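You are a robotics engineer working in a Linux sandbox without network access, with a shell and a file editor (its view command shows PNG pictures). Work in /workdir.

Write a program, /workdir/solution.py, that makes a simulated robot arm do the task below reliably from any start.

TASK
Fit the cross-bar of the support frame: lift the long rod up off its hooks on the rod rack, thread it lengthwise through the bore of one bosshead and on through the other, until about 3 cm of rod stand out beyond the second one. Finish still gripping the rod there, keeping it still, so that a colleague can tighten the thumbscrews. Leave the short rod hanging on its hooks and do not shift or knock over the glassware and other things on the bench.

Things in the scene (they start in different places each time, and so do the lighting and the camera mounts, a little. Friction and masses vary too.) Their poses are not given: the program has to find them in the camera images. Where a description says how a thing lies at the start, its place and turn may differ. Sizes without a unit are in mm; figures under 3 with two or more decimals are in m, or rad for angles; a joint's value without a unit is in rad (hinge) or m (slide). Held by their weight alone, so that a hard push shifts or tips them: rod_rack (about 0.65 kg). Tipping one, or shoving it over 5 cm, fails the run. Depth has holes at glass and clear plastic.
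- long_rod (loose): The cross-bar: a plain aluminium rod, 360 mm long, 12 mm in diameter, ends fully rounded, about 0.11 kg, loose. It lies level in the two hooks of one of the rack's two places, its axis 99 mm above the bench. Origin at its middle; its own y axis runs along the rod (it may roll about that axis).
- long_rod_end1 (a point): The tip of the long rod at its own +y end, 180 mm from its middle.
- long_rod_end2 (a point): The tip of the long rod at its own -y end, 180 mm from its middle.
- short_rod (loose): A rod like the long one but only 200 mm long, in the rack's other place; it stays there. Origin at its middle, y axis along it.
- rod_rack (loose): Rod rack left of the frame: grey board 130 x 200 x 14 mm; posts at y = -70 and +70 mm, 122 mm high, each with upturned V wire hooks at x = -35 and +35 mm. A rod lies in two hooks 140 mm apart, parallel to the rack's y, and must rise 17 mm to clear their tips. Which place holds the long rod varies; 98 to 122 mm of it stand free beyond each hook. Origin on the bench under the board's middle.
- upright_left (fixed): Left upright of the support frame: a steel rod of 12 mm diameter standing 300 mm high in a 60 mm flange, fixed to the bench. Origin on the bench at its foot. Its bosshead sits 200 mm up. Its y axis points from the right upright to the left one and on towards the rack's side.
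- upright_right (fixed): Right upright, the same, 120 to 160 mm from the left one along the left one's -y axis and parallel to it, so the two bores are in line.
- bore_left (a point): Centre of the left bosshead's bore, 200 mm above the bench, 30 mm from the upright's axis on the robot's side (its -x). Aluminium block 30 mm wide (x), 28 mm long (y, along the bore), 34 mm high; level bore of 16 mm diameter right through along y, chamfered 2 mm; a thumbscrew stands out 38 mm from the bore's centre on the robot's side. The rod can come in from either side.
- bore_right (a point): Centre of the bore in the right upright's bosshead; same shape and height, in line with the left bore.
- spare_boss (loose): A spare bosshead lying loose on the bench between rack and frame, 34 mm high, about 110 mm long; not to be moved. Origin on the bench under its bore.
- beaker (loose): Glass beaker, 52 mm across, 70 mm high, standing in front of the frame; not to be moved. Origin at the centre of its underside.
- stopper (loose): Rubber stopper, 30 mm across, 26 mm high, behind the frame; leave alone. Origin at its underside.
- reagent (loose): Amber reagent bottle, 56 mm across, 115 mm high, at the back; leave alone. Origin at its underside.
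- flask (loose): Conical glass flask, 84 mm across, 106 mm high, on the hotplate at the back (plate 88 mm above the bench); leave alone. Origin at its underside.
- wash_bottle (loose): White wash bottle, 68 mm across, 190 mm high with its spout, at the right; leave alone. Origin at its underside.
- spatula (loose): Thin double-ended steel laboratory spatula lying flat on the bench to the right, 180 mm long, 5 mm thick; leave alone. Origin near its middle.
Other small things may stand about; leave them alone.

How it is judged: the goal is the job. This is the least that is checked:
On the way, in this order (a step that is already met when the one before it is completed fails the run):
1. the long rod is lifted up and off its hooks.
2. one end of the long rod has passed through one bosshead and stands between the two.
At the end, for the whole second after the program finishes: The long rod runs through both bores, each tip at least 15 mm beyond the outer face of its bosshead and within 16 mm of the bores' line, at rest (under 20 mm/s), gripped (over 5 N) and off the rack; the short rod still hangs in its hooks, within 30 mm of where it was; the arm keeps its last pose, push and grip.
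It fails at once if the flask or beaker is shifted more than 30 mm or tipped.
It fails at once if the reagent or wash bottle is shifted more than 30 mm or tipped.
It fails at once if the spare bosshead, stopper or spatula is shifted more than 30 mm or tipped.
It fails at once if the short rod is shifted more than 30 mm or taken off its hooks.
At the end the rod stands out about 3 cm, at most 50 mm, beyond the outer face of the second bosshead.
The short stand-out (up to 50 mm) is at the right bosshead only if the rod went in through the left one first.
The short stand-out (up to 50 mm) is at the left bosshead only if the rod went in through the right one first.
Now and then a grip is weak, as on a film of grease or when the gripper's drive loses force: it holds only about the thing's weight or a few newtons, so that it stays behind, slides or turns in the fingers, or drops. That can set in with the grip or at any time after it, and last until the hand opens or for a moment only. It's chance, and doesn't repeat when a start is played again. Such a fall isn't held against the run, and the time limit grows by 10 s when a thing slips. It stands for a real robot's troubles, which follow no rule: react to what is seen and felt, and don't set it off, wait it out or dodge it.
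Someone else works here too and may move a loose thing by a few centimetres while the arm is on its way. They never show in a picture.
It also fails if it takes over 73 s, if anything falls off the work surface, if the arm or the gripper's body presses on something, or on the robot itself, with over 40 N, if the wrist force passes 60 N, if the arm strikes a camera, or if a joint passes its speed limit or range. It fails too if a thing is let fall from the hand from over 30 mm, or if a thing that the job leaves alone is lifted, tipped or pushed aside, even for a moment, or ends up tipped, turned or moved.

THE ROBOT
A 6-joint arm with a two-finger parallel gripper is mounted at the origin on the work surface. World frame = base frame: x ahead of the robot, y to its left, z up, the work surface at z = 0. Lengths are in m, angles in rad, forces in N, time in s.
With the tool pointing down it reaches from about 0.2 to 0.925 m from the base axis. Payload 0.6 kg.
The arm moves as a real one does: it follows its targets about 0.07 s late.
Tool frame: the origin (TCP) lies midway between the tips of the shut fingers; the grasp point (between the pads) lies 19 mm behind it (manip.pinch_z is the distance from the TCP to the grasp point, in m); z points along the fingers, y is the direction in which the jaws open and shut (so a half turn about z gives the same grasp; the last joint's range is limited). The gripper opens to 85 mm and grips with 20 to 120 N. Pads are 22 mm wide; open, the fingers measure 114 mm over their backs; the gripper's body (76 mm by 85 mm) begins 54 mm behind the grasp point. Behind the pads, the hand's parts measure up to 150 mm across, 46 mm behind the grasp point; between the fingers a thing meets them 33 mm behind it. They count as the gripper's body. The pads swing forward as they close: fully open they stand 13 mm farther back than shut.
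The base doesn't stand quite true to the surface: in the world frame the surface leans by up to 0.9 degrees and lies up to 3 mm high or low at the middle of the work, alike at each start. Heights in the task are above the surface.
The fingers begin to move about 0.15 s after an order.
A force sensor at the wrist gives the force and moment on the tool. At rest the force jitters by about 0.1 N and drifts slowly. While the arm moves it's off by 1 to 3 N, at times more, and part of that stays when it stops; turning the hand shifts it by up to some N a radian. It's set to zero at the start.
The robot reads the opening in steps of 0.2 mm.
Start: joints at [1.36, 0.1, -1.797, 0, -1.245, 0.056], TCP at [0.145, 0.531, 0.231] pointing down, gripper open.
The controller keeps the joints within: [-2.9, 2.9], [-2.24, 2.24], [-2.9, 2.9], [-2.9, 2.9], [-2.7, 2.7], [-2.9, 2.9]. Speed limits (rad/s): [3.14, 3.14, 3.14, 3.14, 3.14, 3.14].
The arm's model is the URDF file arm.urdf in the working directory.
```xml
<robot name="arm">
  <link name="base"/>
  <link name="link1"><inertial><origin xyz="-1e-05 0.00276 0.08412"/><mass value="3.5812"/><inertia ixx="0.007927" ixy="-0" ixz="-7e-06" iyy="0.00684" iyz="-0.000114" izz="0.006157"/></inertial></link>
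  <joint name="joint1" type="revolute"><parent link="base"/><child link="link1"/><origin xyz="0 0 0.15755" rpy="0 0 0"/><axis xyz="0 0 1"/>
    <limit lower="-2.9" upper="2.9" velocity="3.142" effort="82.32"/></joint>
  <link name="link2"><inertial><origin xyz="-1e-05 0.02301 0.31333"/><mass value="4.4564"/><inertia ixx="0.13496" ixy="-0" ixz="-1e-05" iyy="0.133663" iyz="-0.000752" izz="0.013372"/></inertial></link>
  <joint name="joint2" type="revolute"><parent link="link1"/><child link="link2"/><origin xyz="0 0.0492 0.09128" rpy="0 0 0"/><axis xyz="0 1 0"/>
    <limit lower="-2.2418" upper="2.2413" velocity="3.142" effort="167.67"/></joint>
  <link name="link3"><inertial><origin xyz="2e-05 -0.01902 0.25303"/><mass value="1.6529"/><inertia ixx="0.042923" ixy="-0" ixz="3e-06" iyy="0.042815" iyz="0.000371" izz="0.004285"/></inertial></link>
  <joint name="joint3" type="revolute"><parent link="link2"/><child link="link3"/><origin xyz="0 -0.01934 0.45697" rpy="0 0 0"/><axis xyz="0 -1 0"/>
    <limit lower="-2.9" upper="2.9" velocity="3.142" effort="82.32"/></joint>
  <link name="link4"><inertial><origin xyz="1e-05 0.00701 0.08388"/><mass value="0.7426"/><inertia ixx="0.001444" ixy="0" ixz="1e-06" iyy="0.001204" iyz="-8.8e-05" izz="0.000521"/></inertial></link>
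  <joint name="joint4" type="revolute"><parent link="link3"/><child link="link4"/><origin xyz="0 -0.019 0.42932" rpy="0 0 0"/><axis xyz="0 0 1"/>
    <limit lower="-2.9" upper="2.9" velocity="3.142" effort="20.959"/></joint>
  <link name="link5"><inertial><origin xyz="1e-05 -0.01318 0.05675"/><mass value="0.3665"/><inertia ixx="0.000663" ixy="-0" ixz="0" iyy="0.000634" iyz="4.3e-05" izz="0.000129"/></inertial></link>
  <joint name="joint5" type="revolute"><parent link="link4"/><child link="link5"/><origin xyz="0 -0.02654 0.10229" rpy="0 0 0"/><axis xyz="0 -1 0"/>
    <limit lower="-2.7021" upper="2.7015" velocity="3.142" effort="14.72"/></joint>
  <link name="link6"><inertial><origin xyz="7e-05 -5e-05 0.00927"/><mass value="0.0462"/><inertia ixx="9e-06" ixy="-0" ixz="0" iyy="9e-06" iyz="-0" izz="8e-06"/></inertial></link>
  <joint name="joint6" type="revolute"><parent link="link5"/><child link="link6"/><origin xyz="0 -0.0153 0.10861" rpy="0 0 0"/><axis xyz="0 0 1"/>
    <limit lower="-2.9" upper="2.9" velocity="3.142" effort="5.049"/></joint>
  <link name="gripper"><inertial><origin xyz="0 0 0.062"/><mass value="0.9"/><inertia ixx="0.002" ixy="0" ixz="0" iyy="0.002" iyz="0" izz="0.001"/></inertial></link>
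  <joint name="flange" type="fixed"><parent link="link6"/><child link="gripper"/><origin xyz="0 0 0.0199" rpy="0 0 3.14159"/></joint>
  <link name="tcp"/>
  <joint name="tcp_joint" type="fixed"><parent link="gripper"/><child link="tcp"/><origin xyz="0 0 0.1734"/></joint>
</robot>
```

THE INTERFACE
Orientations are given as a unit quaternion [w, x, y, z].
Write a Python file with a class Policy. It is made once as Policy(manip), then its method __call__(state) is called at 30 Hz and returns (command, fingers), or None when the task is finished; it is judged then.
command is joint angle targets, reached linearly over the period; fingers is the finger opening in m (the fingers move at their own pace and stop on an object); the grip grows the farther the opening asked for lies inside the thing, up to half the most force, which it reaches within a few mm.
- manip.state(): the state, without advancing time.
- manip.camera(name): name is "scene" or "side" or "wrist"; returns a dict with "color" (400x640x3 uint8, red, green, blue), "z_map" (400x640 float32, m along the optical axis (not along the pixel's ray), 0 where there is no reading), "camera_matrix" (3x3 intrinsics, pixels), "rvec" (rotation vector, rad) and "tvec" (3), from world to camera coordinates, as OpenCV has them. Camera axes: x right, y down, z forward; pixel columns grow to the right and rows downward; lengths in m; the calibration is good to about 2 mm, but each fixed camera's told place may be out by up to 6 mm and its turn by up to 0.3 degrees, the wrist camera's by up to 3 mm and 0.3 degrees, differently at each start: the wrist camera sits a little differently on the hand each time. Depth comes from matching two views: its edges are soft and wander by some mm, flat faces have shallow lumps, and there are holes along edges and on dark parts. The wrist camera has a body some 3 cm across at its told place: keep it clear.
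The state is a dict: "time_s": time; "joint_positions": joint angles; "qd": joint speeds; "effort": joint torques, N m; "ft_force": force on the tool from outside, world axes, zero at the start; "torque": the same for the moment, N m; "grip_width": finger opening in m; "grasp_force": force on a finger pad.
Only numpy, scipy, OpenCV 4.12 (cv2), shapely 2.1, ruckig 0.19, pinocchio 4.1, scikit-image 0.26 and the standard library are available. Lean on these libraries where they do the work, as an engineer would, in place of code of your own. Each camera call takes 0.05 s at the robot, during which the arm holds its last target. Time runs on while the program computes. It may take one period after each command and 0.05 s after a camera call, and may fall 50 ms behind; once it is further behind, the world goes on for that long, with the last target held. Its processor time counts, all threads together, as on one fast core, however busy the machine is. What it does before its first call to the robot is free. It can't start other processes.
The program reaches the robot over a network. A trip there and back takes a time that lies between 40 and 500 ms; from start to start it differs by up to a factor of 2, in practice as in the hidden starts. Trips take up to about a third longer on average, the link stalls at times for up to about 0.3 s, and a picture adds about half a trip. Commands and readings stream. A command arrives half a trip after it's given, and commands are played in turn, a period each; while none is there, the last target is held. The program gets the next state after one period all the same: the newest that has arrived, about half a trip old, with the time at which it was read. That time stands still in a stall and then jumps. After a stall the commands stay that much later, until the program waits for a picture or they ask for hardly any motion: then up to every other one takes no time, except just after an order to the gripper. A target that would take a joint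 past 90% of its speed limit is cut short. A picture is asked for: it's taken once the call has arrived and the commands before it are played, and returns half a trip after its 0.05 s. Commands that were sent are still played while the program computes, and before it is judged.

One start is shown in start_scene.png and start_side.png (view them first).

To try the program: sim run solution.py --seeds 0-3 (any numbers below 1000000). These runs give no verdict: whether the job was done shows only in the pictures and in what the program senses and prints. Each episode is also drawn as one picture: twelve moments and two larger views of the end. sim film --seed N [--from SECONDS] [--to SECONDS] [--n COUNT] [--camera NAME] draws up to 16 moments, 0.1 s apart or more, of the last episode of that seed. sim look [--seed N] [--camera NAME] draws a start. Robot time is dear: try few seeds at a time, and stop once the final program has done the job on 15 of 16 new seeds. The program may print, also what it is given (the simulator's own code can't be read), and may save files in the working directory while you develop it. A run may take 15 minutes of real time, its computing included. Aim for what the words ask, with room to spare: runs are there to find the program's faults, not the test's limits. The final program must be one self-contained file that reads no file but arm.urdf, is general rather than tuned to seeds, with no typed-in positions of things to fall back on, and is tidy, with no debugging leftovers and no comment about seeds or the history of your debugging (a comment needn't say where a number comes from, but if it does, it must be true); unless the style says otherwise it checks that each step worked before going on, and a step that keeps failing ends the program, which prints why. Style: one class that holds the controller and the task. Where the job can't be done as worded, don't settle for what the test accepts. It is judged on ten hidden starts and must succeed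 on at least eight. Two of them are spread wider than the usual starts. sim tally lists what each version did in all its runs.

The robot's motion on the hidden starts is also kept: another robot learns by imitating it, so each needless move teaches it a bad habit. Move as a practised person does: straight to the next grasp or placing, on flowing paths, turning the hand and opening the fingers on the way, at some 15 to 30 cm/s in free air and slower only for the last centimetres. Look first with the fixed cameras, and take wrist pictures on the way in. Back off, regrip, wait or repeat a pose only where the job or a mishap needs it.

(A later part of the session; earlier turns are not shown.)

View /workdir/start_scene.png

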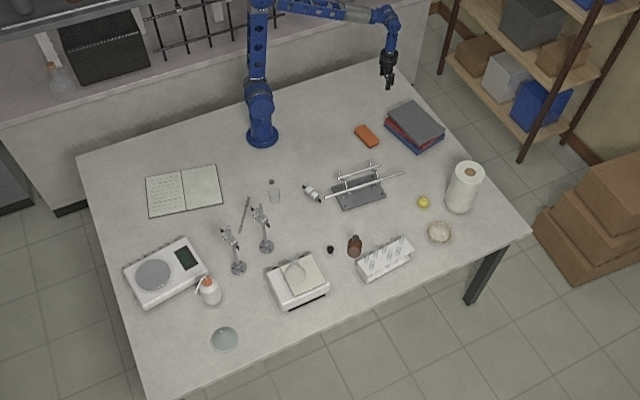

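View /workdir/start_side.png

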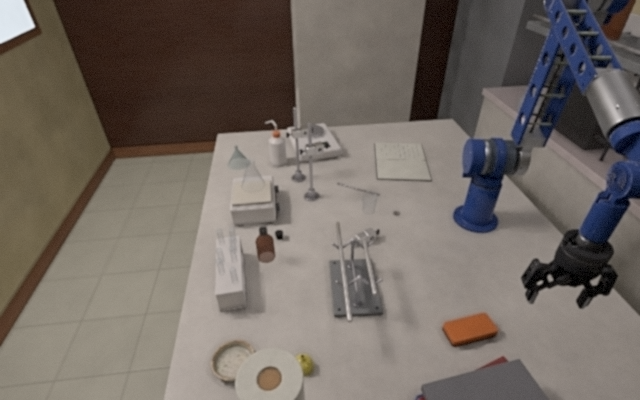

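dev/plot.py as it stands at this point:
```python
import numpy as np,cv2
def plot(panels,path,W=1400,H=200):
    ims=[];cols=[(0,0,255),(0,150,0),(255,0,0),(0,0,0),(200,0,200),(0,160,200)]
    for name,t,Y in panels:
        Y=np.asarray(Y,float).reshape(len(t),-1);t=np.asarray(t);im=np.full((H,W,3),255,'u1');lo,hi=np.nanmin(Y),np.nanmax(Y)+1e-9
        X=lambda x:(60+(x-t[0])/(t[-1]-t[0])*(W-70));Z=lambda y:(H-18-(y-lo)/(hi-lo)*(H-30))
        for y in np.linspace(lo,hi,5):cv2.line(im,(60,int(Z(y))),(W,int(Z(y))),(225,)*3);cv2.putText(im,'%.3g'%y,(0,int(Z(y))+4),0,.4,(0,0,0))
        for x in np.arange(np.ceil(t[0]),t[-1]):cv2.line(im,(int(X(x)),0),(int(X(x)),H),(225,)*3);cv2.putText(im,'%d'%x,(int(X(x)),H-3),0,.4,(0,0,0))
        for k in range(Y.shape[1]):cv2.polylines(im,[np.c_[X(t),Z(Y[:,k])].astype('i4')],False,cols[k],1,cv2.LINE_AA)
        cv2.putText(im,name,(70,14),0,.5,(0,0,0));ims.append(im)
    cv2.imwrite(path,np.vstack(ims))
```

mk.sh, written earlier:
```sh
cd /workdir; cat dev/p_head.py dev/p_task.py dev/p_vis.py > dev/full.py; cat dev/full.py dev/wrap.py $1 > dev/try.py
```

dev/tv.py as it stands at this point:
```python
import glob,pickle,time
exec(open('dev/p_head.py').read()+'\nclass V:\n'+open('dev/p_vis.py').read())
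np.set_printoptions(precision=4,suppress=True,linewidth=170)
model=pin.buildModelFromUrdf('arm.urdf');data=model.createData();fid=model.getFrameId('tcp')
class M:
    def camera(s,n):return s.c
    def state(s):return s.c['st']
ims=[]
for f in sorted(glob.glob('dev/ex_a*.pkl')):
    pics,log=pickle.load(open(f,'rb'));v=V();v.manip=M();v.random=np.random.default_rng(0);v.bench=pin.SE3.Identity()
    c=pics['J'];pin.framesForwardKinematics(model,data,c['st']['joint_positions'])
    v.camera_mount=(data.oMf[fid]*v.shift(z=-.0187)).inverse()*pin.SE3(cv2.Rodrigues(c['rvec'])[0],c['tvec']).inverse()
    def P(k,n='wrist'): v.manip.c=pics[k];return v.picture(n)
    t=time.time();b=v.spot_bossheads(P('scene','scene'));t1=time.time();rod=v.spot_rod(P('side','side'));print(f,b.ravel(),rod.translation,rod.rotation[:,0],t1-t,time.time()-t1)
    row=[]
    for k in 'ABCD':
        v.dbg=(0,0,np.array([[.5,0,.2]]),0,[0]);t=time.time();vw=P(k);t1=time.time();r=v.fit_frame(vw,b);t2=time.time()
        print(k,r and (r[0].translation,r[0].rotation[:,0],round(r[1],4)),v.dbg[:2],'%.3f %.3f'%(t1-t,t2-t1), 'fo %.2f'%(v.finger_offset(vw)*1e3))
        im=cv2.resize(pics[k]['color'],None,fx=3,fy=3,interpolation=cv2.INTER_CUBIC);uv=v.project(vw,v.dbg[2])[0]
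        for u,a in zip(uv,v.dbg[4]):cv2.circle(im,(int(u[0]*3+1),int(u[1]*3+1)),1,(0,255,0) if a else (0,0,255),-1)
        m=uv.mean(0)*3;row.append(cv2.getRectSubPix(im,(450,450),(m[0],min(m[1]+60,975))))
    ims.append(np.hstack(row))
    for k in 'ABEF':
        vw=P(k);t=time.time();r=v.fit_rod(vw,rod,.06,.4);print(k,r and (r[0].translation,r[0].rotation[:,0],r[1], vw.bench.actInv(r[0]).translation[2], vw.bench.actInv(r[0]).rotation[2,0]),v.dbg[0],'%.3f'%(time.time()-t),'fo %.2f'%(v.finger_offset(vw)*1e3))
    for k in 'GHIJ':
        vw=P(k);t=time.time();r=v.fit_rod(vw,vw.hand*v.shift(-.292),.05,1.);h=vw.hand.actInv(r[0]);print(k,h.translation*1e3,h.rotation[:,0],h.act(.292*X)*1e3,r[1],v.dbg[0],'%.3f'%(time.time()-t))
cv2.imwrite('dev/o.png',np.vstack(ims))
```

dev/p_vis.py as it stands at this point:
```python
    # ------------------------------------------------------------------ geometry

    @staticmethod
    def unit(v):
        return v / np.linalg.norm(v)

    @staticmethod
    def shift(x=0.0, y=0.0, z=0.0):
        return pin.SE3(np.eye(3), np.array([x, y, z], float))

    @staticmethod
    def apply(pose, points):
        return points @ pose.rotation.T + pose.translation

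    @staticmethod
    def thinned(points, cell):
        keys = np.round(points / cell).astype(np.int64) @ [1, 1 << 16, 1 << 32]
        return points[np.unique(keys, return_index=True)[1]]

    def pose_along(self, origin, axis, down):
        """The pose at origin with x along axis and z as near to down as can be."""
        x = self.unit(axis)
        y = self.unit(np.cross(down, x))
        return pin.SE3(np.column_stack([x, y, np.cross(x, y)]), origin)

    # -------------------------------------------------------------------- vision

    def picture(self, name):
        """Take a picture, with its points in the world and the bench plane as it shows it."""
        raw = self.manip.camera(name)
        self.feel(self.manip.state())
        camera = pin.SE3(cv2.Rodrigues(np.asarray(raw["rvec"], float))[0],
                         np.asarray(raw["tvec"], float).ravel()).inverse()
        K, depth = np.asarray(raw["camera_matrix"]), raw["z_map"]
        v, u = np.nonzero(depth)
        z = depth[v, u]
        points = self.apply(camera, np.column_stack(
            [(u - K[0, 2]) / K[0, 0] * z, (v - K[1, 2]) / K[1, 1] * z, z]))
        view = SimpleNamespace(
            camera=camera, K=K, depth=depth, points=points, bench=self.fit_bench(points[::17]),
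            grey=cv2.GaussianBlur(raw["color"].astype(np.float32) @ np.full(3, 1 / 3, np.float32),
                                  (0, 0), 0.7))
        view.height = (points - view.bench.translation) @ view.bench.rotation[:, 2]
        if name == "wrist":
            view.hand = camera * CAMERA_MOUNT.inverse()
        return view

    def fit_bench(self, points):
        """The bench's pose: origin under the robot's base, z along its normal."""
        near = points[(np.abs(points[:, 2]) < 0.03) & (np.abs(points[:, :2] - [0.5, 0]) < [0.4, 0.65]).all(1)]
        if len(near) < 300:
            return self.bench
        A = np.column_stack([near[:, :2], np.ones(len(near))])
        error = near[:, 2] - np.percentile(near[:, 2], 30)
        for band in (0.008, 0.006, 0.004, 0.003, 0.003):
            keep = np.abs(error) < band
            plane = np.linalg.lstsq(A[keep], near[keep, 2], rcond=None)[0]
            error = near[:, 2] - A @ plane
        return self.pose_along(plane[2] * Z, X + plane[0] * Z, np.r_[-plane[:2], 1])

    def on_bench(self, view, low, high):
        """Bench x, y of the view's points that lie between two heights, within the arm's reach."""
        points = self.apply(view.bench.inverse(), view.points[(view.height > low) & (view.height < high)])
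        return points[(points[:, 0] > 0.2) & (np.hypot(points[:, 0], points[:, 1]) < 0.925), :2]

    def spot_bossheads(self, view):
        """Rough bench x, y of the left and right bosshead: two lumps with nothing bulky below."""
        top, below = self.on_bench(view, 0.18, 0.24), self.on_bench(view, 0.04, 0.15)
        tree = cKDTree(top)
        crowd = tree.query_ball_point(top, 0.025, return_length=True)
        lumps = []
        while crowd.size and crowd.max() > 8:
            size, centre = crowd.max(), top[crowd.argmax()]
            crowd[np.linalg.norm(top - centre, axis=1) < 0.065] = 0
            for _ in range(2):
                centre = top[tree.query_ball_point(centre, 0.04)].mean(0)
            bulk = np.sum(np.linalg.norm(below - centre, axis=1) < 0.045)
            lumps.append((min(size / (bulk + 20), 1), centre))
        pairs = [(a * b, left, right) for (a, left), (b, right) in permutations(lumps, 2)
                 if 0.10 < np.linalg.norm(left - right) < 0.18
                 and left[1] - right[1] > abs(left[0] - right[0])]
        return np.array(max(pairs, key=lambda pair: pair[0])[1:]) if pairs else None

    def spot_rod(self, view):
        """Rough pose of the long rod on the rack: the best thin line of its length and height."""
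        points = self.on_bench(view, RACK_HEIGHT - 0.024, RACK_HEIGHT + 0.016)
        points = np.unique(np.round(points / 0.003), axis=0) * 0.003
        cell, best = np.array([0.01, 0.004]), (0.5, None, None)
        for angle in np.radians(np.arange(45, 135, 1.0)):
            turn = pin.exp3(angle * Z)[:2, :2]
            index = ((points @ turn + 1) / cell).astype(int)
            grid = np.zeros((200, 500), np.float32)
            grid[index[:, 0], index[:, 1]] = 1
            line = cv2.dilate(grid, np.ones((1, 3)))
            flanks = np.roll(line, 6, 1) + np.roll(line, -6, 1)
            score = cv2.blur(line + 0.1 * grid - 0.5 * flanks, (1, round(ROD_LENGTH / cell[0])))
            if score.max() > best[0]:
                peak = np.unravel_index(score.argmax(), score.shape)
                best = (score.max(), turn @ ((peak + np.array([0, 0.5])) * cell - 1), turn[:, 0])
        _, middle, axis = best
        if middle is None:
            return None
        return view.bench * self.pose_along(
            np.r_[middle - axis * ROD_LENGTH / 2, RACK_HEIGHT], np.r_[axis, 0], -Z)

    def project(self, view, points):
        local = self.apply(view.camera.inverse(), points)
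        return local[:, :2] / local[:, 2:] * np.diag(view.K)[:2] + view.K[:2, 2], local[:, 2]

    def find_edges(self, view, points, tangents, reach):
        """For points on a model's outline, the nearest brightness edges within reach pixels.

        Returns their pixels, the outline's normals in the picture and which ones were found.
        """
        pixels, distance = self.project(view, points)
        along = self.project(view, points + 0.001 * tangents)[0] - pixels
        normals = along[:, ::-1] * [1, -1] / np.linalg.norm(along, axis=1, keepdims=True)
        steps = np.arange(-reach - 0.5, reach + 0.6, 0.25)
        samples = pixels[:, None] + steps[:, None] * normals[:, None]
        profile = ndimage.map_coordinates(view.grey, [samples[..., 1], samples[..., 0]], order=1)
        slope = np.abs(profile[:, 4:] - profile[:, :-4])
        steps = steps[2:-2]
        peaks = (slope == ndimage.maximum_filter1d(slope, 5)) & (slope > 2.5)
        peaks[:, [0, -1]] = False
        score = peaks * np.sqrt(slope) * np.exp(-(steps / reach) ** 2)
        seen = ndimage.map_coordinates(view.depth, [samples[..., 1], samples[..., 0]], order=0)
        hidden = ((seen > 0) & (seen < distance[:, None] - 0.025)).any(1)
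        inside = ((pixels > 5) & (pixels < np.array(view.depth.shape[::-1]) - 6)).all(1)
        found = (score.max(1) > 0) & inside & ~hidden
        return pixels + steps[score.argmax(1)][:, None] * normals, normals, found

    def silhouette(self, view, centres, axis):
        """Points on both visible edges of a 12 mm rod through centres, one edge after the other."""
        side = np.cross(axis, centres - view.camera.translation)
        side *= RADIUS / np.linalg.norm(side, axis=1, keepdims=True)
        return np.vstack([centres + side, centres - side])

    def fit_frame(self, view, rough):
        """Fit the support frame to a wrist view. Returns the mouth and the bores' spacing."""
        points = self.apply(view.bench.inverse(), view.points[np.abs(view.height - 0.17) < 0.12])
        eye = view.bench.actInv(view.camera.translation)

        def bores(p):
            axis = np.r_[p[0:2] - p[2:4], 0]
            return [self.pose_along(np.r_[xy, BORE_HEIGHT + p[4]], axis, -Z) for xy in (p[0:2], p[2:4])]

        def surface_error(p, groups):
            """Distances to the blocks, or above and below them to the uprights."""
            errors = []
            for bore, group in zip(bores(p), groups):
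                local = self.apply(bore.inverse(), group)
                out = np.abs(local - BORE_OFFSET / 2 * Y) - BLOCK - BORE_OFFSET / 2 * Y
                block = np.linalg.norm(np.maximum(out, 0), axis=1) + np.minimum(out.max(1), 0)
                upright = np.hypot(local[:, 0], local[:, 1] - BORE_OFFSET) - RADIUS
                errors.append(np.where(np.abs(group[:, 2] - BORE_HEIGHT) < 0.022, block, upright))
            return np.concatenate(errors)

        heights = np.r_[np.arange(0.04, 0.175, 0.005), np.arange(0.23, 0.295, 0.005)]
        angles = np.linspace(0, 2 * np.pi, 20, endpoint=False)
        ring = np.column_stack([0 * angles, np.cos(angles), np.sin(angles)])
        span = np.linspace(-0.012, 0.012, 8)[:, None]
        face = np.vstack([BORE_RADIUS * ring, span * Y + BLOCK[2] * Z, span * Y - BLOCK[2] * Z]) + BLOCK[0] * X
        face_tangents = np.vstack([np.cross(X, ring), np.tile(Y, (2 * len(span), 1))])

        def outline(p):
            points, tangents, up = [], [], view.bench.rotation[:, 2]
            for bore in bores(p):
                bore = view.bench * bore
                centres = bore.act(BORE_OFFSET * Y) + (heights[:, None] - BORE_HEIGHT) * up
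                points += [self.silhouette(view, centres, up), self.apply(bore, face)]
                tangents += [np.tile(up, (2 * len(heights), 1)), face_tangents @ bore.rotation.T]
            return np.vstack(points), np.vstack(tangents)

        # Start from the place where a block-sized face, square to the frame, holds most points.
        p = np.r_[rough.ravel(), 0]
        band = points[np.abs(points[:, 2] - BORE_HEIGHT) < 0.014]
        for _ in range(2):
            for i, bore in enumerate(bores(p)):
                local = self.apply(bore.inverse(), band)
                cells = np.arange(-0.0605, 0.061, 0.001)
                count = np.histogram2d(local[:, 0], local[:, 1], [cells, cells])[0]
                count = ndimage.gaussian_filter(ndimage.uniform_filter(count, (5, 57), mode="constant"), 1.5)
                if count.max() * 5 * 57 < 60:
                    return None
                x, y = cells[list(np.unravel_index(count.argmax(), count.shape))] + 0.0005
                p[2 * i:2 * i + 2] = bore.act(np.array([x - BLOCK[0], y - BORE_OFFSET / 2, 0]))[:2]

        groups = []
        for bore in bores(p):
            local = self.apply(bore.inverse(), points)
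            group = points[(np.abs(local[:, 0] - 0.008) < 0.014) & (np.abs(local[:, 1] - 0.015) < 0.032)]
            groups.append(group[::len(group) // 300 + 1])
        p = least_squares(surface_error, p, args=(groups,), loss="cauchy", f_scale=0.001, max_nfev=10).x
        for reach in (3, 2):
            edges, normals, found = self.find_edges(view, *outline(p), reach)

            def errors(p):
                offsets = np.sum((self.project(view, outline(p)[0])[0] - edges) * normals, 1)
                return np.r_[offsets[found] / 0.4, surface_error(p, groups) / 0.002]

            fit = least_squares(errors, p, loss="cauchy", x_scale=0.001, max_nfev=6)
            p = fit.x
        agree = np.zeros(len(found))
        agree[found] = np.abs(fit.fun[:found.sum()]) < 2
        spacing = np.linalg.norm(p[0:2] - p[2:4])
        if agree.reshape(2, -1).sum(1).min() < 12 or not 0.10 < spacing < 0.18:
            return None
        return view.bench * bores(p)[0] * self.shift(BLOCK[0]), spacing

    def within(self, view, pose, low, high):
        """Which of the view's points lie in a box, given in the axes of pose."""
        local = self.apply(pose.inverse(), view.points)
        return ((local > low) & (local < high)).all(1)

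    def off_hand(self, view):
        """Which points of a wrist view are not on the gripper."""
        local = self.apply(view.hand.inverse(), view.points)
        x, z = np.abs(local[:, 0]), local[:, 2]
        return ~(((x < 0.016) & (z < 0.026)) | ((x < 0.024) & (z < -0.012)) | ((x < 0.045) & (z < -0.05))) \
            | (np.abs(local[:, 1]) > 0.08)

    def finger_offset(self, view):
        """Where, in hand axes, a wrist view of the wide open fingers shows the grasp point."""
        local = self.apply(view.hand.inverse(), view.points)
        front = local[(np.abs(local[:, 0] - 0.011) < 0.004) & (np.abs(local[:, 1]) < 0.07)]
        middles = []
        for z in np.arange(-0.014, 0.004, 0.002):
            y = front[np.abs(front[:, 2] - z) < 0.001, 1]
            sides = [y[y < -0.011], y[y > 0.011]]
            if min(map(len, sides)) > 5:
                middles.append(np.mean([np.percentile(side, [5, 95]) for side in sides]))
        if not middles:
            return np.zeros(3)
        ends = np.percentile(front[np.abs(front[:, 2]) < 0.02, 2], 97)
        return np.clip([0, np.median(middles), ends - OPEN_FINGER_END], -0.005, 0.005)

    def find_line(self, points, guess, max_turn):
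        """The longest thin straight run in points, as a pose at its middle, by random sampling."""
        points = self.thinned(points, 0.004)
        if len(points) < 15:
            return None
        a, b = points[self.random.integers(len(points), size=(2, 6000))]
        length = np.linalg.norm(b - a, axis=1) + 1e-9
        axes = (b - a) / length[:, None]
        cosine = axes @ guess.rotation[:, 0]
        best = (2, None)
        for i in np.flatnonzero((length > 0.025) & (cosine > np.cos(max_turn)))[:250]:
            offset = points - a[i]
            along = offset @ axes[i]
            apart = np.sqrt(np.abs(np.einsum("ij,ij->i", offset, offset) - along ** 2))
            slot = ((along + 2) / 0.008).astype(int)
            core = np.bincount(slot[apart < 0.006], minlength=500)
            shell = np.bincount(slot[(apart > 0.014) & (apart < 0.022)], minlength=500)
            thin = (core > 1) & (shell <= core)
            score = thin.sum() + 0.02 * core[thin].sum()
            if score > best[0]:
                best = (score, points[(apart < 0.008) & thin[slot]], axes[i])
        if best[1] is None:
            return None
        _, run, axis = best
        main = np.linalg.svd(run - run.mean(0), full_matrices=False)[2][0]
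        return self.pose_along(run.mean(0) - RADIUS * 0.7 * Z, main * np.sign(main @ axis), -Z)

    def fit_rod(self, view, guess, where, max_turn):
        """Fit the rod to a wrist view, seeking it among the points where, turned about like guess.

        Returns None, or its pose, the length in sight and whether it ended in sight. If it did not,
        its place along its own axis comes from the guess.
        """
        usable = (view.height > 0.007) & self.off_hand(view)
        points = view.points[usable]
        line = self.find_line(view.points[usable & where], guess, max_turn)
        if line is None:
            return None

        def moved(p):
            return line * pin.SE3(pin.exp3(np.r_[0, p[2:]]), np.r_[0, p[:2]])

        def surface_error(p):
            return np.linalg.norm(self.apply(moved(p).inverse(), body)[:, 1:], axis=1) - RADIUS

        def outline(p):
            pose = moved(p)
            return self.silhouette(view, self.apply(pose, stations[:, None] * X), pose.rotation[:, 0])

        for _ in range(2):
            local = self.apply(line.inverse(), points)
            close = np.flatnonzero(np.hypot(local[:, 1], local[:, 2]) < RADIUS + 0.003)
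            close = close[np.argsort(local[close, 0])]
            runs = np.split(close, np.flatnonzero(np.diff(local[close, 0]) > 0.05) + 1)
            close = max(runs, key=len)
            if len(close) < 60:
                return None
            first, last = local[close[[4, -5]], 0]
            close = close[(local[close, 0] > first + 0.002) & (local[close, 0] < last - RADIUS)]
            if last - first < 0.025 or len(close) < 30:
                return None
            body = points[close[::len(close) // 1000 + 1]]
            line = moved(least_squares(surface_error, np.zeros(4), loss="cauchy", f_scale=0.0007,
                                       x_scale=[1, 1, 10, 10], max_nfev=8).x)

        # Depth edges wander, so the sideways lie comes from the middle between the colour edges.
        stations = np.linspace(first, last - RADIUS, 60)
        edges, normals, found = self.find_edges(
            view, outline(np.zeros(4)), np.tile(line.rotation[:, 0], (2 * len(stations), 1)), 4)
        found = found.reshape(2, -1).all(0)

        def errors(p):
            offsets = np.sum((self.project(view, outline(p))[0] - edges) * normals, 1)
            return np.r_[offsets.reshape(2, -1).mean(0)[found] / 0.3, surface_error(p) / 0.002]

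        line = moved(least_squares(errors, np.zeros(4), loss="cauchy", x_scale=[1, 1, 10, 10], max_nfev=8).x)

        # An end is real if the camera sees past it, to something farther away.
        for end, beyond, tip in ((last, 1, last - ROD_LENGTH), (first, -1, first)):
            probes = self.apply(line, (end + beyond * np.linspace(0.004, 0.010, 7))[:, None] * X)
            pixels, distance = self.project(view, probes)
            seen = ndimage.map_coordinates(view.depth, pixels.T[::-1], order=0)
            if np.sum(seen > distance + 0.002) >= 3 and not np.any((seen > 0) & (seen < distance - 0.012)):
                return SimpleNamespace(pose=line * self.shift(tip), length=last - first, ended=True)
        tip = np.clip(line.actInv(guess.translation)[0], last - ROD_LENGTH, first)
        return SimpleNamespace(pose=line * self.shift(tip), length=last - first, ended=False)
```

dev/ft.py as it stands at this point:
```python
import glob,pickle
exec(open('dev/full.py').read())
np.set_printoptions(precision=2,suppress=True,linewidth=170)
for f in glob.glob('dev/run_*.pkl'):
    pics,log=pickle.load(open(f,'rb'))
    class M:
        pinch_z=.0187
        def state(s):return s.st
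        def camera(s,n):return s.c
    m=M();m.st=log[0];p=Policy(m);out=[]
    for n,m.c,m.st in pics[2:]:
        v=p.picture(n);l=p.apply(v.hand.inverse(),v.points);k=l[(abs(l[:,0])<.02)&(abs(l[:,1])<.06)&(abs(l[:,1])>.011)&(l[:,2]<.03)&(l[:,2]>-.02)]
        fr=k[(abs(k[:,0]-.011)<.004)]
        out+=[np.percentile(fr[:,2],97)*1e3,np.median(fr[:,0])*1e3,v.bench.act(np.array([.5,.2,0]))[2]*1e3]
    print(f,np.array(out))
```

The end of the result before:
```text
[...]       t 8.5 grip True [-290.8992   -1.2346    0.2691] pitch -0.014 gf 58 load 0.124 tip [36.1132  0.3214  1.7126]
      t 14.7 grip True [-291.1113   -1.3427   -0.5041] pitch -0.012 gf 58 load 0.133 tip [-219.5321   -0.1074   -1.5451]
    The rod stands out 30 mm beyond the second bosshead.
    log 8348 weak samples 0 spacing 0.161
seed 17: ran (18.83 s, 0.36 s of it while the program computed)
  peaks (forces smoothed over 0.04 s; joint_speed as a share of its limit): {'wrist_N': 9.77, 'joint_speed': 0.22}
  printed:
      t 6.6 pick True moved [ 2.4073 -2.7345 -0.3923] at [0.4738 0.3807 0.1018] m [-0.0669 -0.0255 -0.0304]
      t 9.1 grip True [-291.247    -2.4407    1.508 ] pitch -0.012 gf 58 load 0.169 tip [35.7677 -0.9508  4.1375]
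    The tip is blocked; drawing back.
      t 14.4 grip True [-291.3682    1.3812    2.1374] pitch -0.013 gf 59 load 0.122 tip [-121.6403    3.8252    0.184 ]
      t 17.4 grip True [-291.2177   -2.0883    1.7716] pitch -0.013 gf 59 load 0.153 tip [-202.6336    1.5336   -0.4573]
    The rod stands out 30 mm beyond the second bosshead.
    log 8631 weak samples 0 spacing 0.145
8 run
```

```bash
cd /workdir; python - <<'E'
import pickle,sys,numpy as np,cv2
sys.path.insert(0,'dev')
from plot import plot
ps=[]
for n in ['8631','1006','0547','8842']:
    pics,log=pickle.load(open(f'dev/run_{n}.pkl','rb'));t=np.array([l['time_s'] for l in log]);k=t>6
    g=lambda key:np.array([l[key] for l in log])[k]
    ps+=[('moment '+n,t[k],np.clip(g('moment'),-.8,.8)),('depth',t[k],np.c_[np.nan_to_num(g('depth')),g('grasp_force')/300])]
plot(ps,'dev/o.png',H=170)
rows=[]
for n,c,st in pics[5:8]:
    z=c['z_map'];h=cv2.applyColorMap(np.clip((z-.05)/.15*255,0,255).astype('u1'),cv2.COLORMAP_TURBO);h[z==0]=0
    rows.append(np.hstack([c['color'][...,::-1],h]))
cv2.imwrite('dev/o1.png',np.vstack(rows))
E
```

View /workdir/dev/o.png

View /workdir/dev/o1.png

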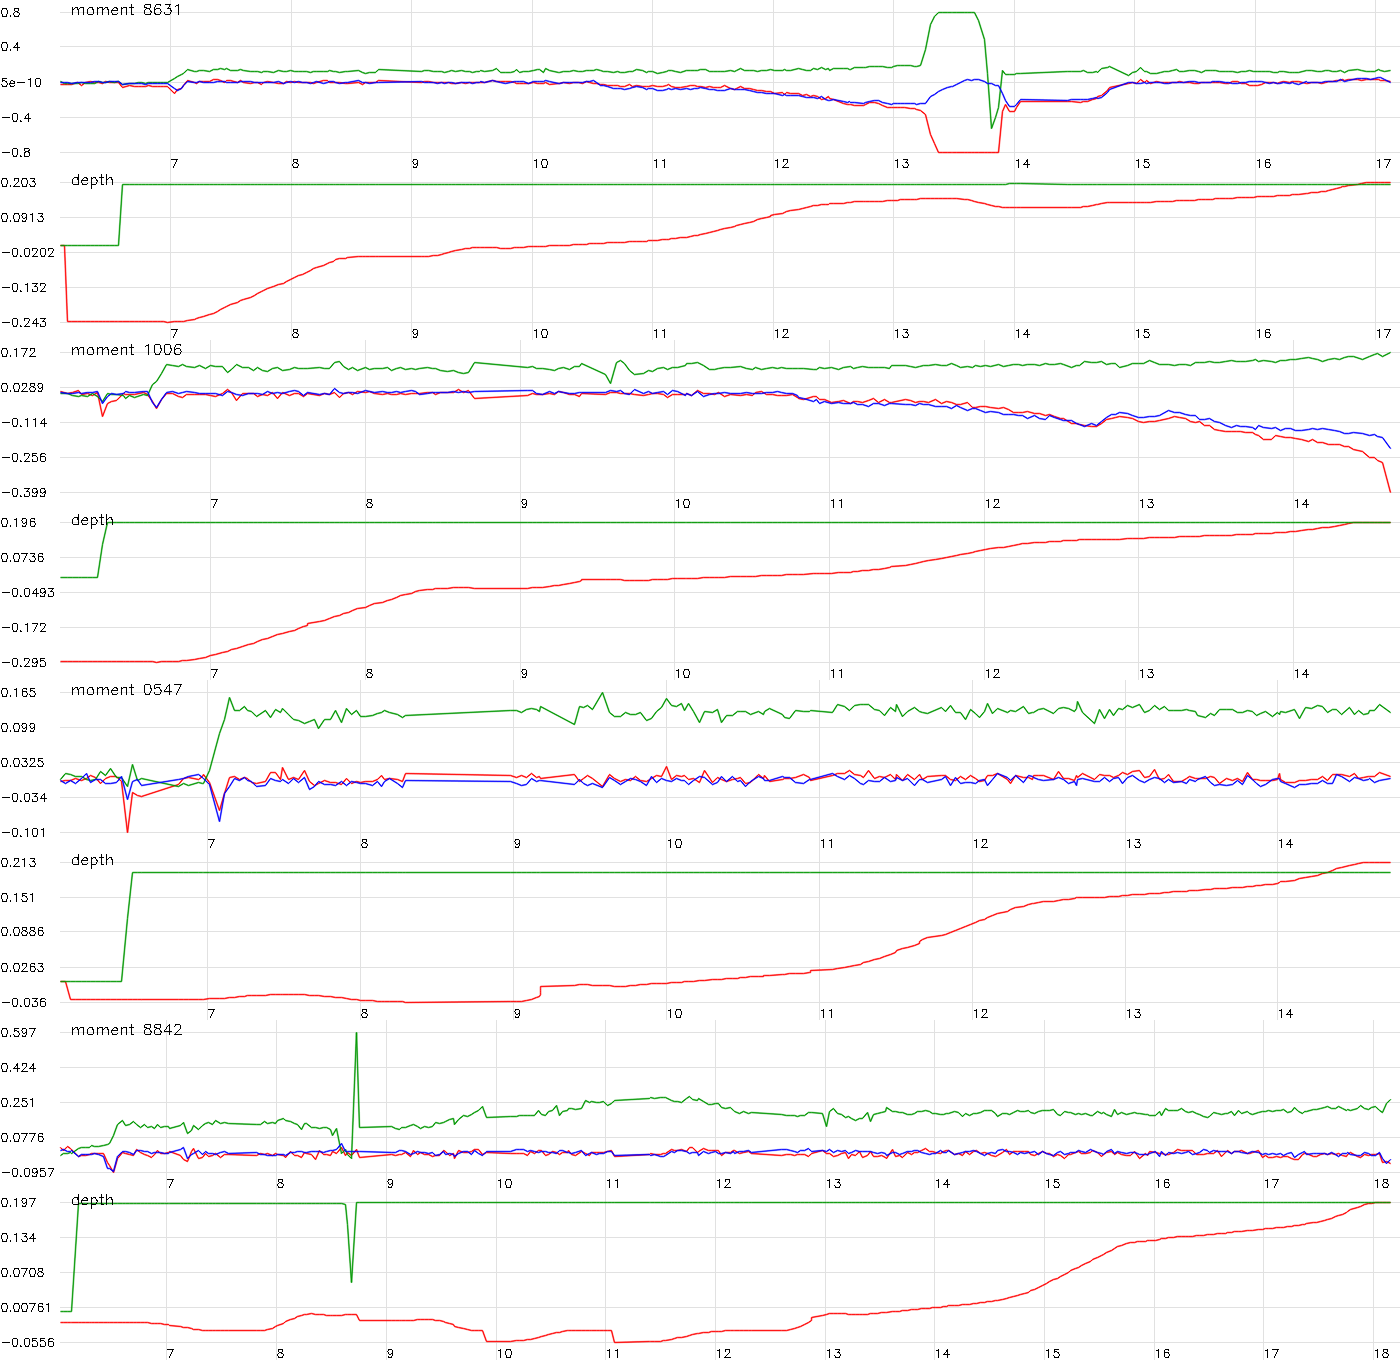

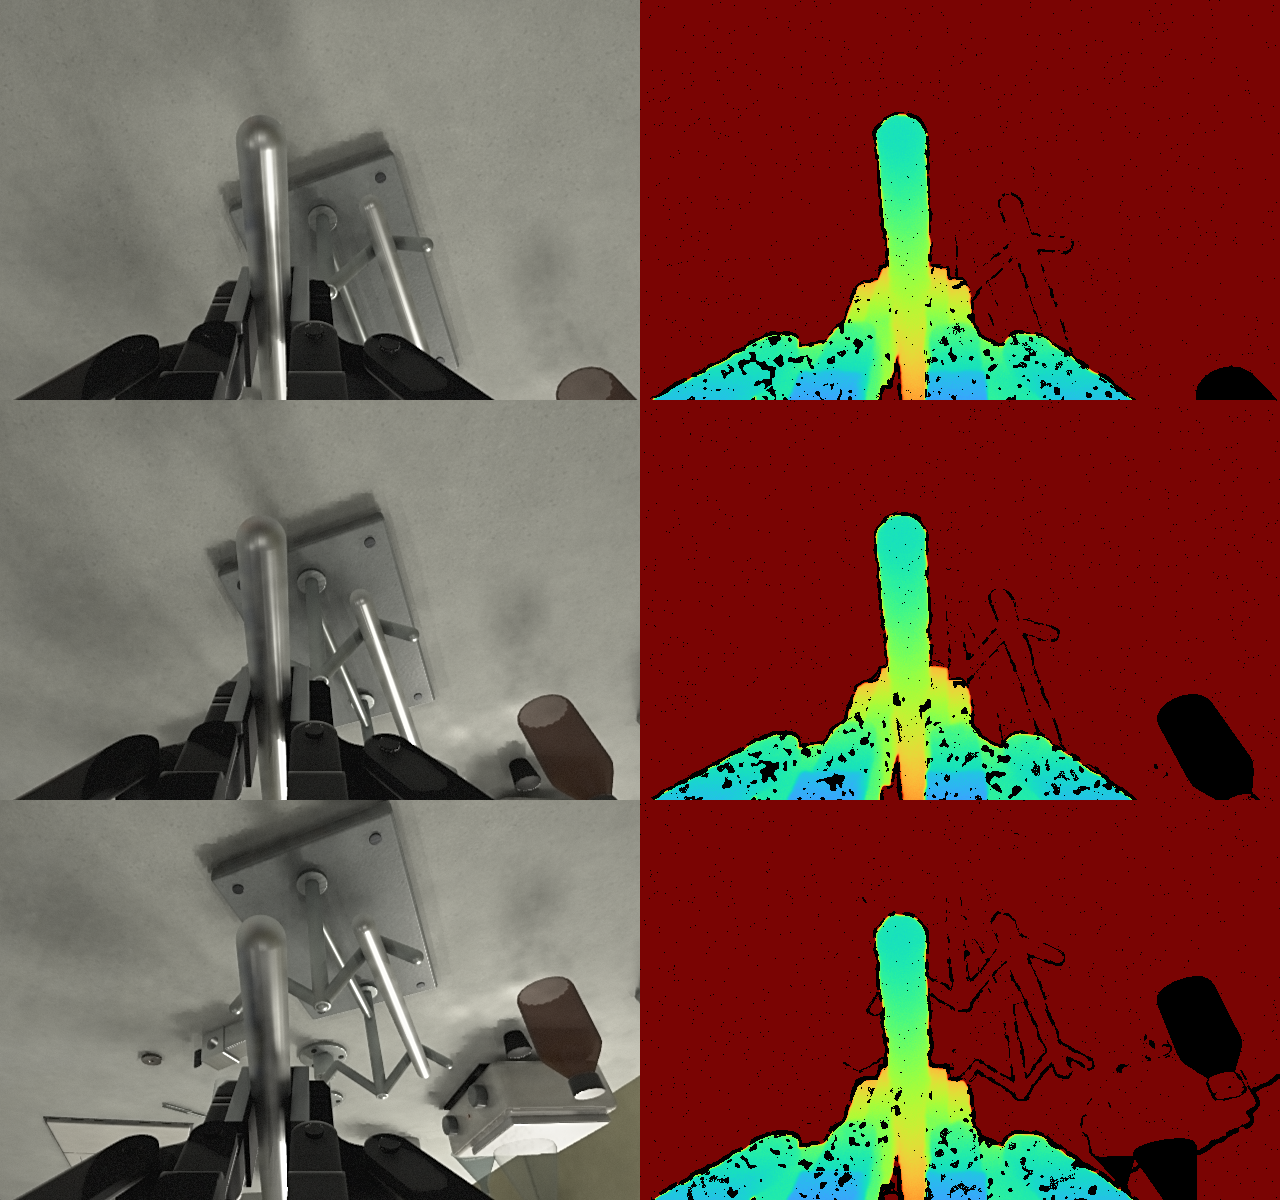

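```bash
cd /workdir; python - <<'E'
s=open('dev/p_vis.py').read()
s=s.replace("def find_line(self, points, guess, max_turn):","def find_line(self, points, eye, guess, max_turn):")
s=s.replace('''        return self.pose_along(run.mean(0) - RADIUS * 0.7 * Z, main * np.sign(main @ axis), -Z)
''','''        main *= np.sign(main @ axis)
        behind = self.pose_along(run.mean(0), main, run.mean(0) - eye).act(0.7 * RADIUS * Z)
        return self.pose_along(behind, main, -Z)
''')
s=s.replace("self.find_line(view.points[usable & where], guess, max_turn)","self.find_line(view.points[usable & where], view.camera.translation, guess, max_turn)")
open('dev/p_vis.py','w').write(s)
E
sh dev/mk.sh; cat > dev/off.py <<'E'
import glob,pickle,sys
exec(open('dev/full.py').read())
np.set_printoptions(precision=2,suppress=True,linewidth=170)
def load(f):
    pics,log=pickle.load(open(f,'rb'))
    class M:
        pinch_z=.0187
        def state(s):return s.st
        def camera(s,n):return s.c
    m=M();m.st=log[0];p=Policy(m)
    def V(i):
        n,m.c,m.st=pics[i];return p.picture(n)
    return p,V,pics,log
E
cat > dev/a1.py <<'E'
from off import *
p,V,pics,log=load('dev/run_8842.pkl')
import off
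for i in (4,5,6,7,8):
    v=V(i);near=p.within(v,v.hand,[0,-.013,-.09],[.12,.013,.06]);o=[]
    for k in range(8):
        r=p.fit_rod(v,v.hand*p.shift(-.292),near,1.2);o.append(v.hand.actInv(r.pose).rotation[2,0]*1e3)
    l=p.find_line(v.points[near&p.off_hand(v)],v.camera.translation,v.hand,1.2);print(i,np.array(o),v.hand.actInv(l).rotation[:,0],v.hand.actInv(l).translation*1e3)
W=[]
for f in sorted(glob.glob('dev/run_*.pkl')):
    p,V,pics,log=load(f);rod=p.spot_rod(V(1));A=V(2);E=V(3)
    a=p.fit_rod(A,rod,p.within(A,rod,[-0.05, -0.06, -0.03], [0.2, 0.06, 0.03]),.4);e=p.fit_rod(E,a.pose,p.within(E,a.pose,[0.26, -0.07, -0.05], [0.45, 0.07, 0.08]),.5)
    m,sp=p.fit_frame(A,p.spot_bossheads(V(0)))
    def fr(v,r):n=v.bench.rotation[:,2];x=r.pose.rotation[:,0];return p.pose_along(np.zeros(3),x-n*(n@x),n).rotation
    d=pin.log3(fr(E,e)@fr(A,a).T);J=A.camera.rotation-E.camera.rotation
    w=np.linalg.lstsq(J[:,1:],d,rcond=None)[0];W.append(w)
    print(f,'d',d*1e3,'w',w*1e3,'len',a.length.round(2),e.length.round(2),'range %.2f'%np.linalg.norm(m.translation-A.camera.translation),'lateral',a.pose.actInv(e.pose).act(.29*X)[1]*1e3)
print(np.mean(W,0)*1e3,np.std(W,0)*1e3)
E
python dev/a1.py
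```

```text
4 [-35.64 -15.88 -15.59 -16.11 -16.03 -15.38 -16.3  -15.46] [0.99 0.09 0.13] [45.2  -1.64  0.23]
5 [-284.93 -284.01 -283.6  -886.48 -385.39 -282.9  -385.39 -328.48] [ 0.98 -0.02 -0.22] [ 44.88  -2.05 -11.96]
6 [-285.59 -286.86 -286.26 -292.37 -286.64 -286.64 -293.17 -289.28] [ 0.91  0.18 -0.37] [ 44.54  -2.91 -10.58]
7 [-285.48 -758.28 -286.18 -283.92 -284.95 -285.32 -285.89 -283.87] [ 0.96  0.09 -0.26] [ 47.48  -2.12 -13.26]
8 [-286.59 -287.39 -287.25 -297.26 -279.25 -287.29 -287.28 -286.42] [ 0.96 -0.11 -0.25] [ 47.11  -1.43 -11.5 ]
dev/run_0547.pkl d [-2.72  7.86  4.81] w [13.04 -5.37] len 0.22 0.16 range 0.47 lateral -2.4965413319454517
dev/run_1006.pkl d [-1.95  9.45 -1.78] w [  6.19 -10.53] len 0.15 0.16 range 0.74 lateral -0.7833280257534504
dev/run_4407.pkl d [-1.99  6.7  -3.92] w [  1.83 -10.16] len 0.2 0.17 range 0.63 lateral -1.7212121334062784
dev/run_5675.pkl d [-1.15  8.02 -7.51] w [ -0.51 -13.81] len 0.18 0.16 range 0.69 lateral -2.18935614834679
dev/run_7794.pkl d [ -1.43   7.13 -14.81] w [ -8.39 -18.47] len 0.16 0.16 range 0.67 lateral -3.2982148029461773
dev/run_8348.pkl d [-3.2   7.38 -4.81] w [  1.77 -12.2 ] len 0.2 0.17 range 0.59 lateral -0.9214642304194943
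dev/run_8631.pkl d [-4.39  9.23 -5.19] w [  3.15 -13.89] len 0.16 0.16 range 0.70 lateral -2.683742350369713
dev/run_8842.pkl d [-3.32  8.39  5.31] w [14.06 -5.79] len 0.23 0.16 range 0.46 lateral -1.7277287515034854
[  3.89 -11.28] [6.82 4.07]
```

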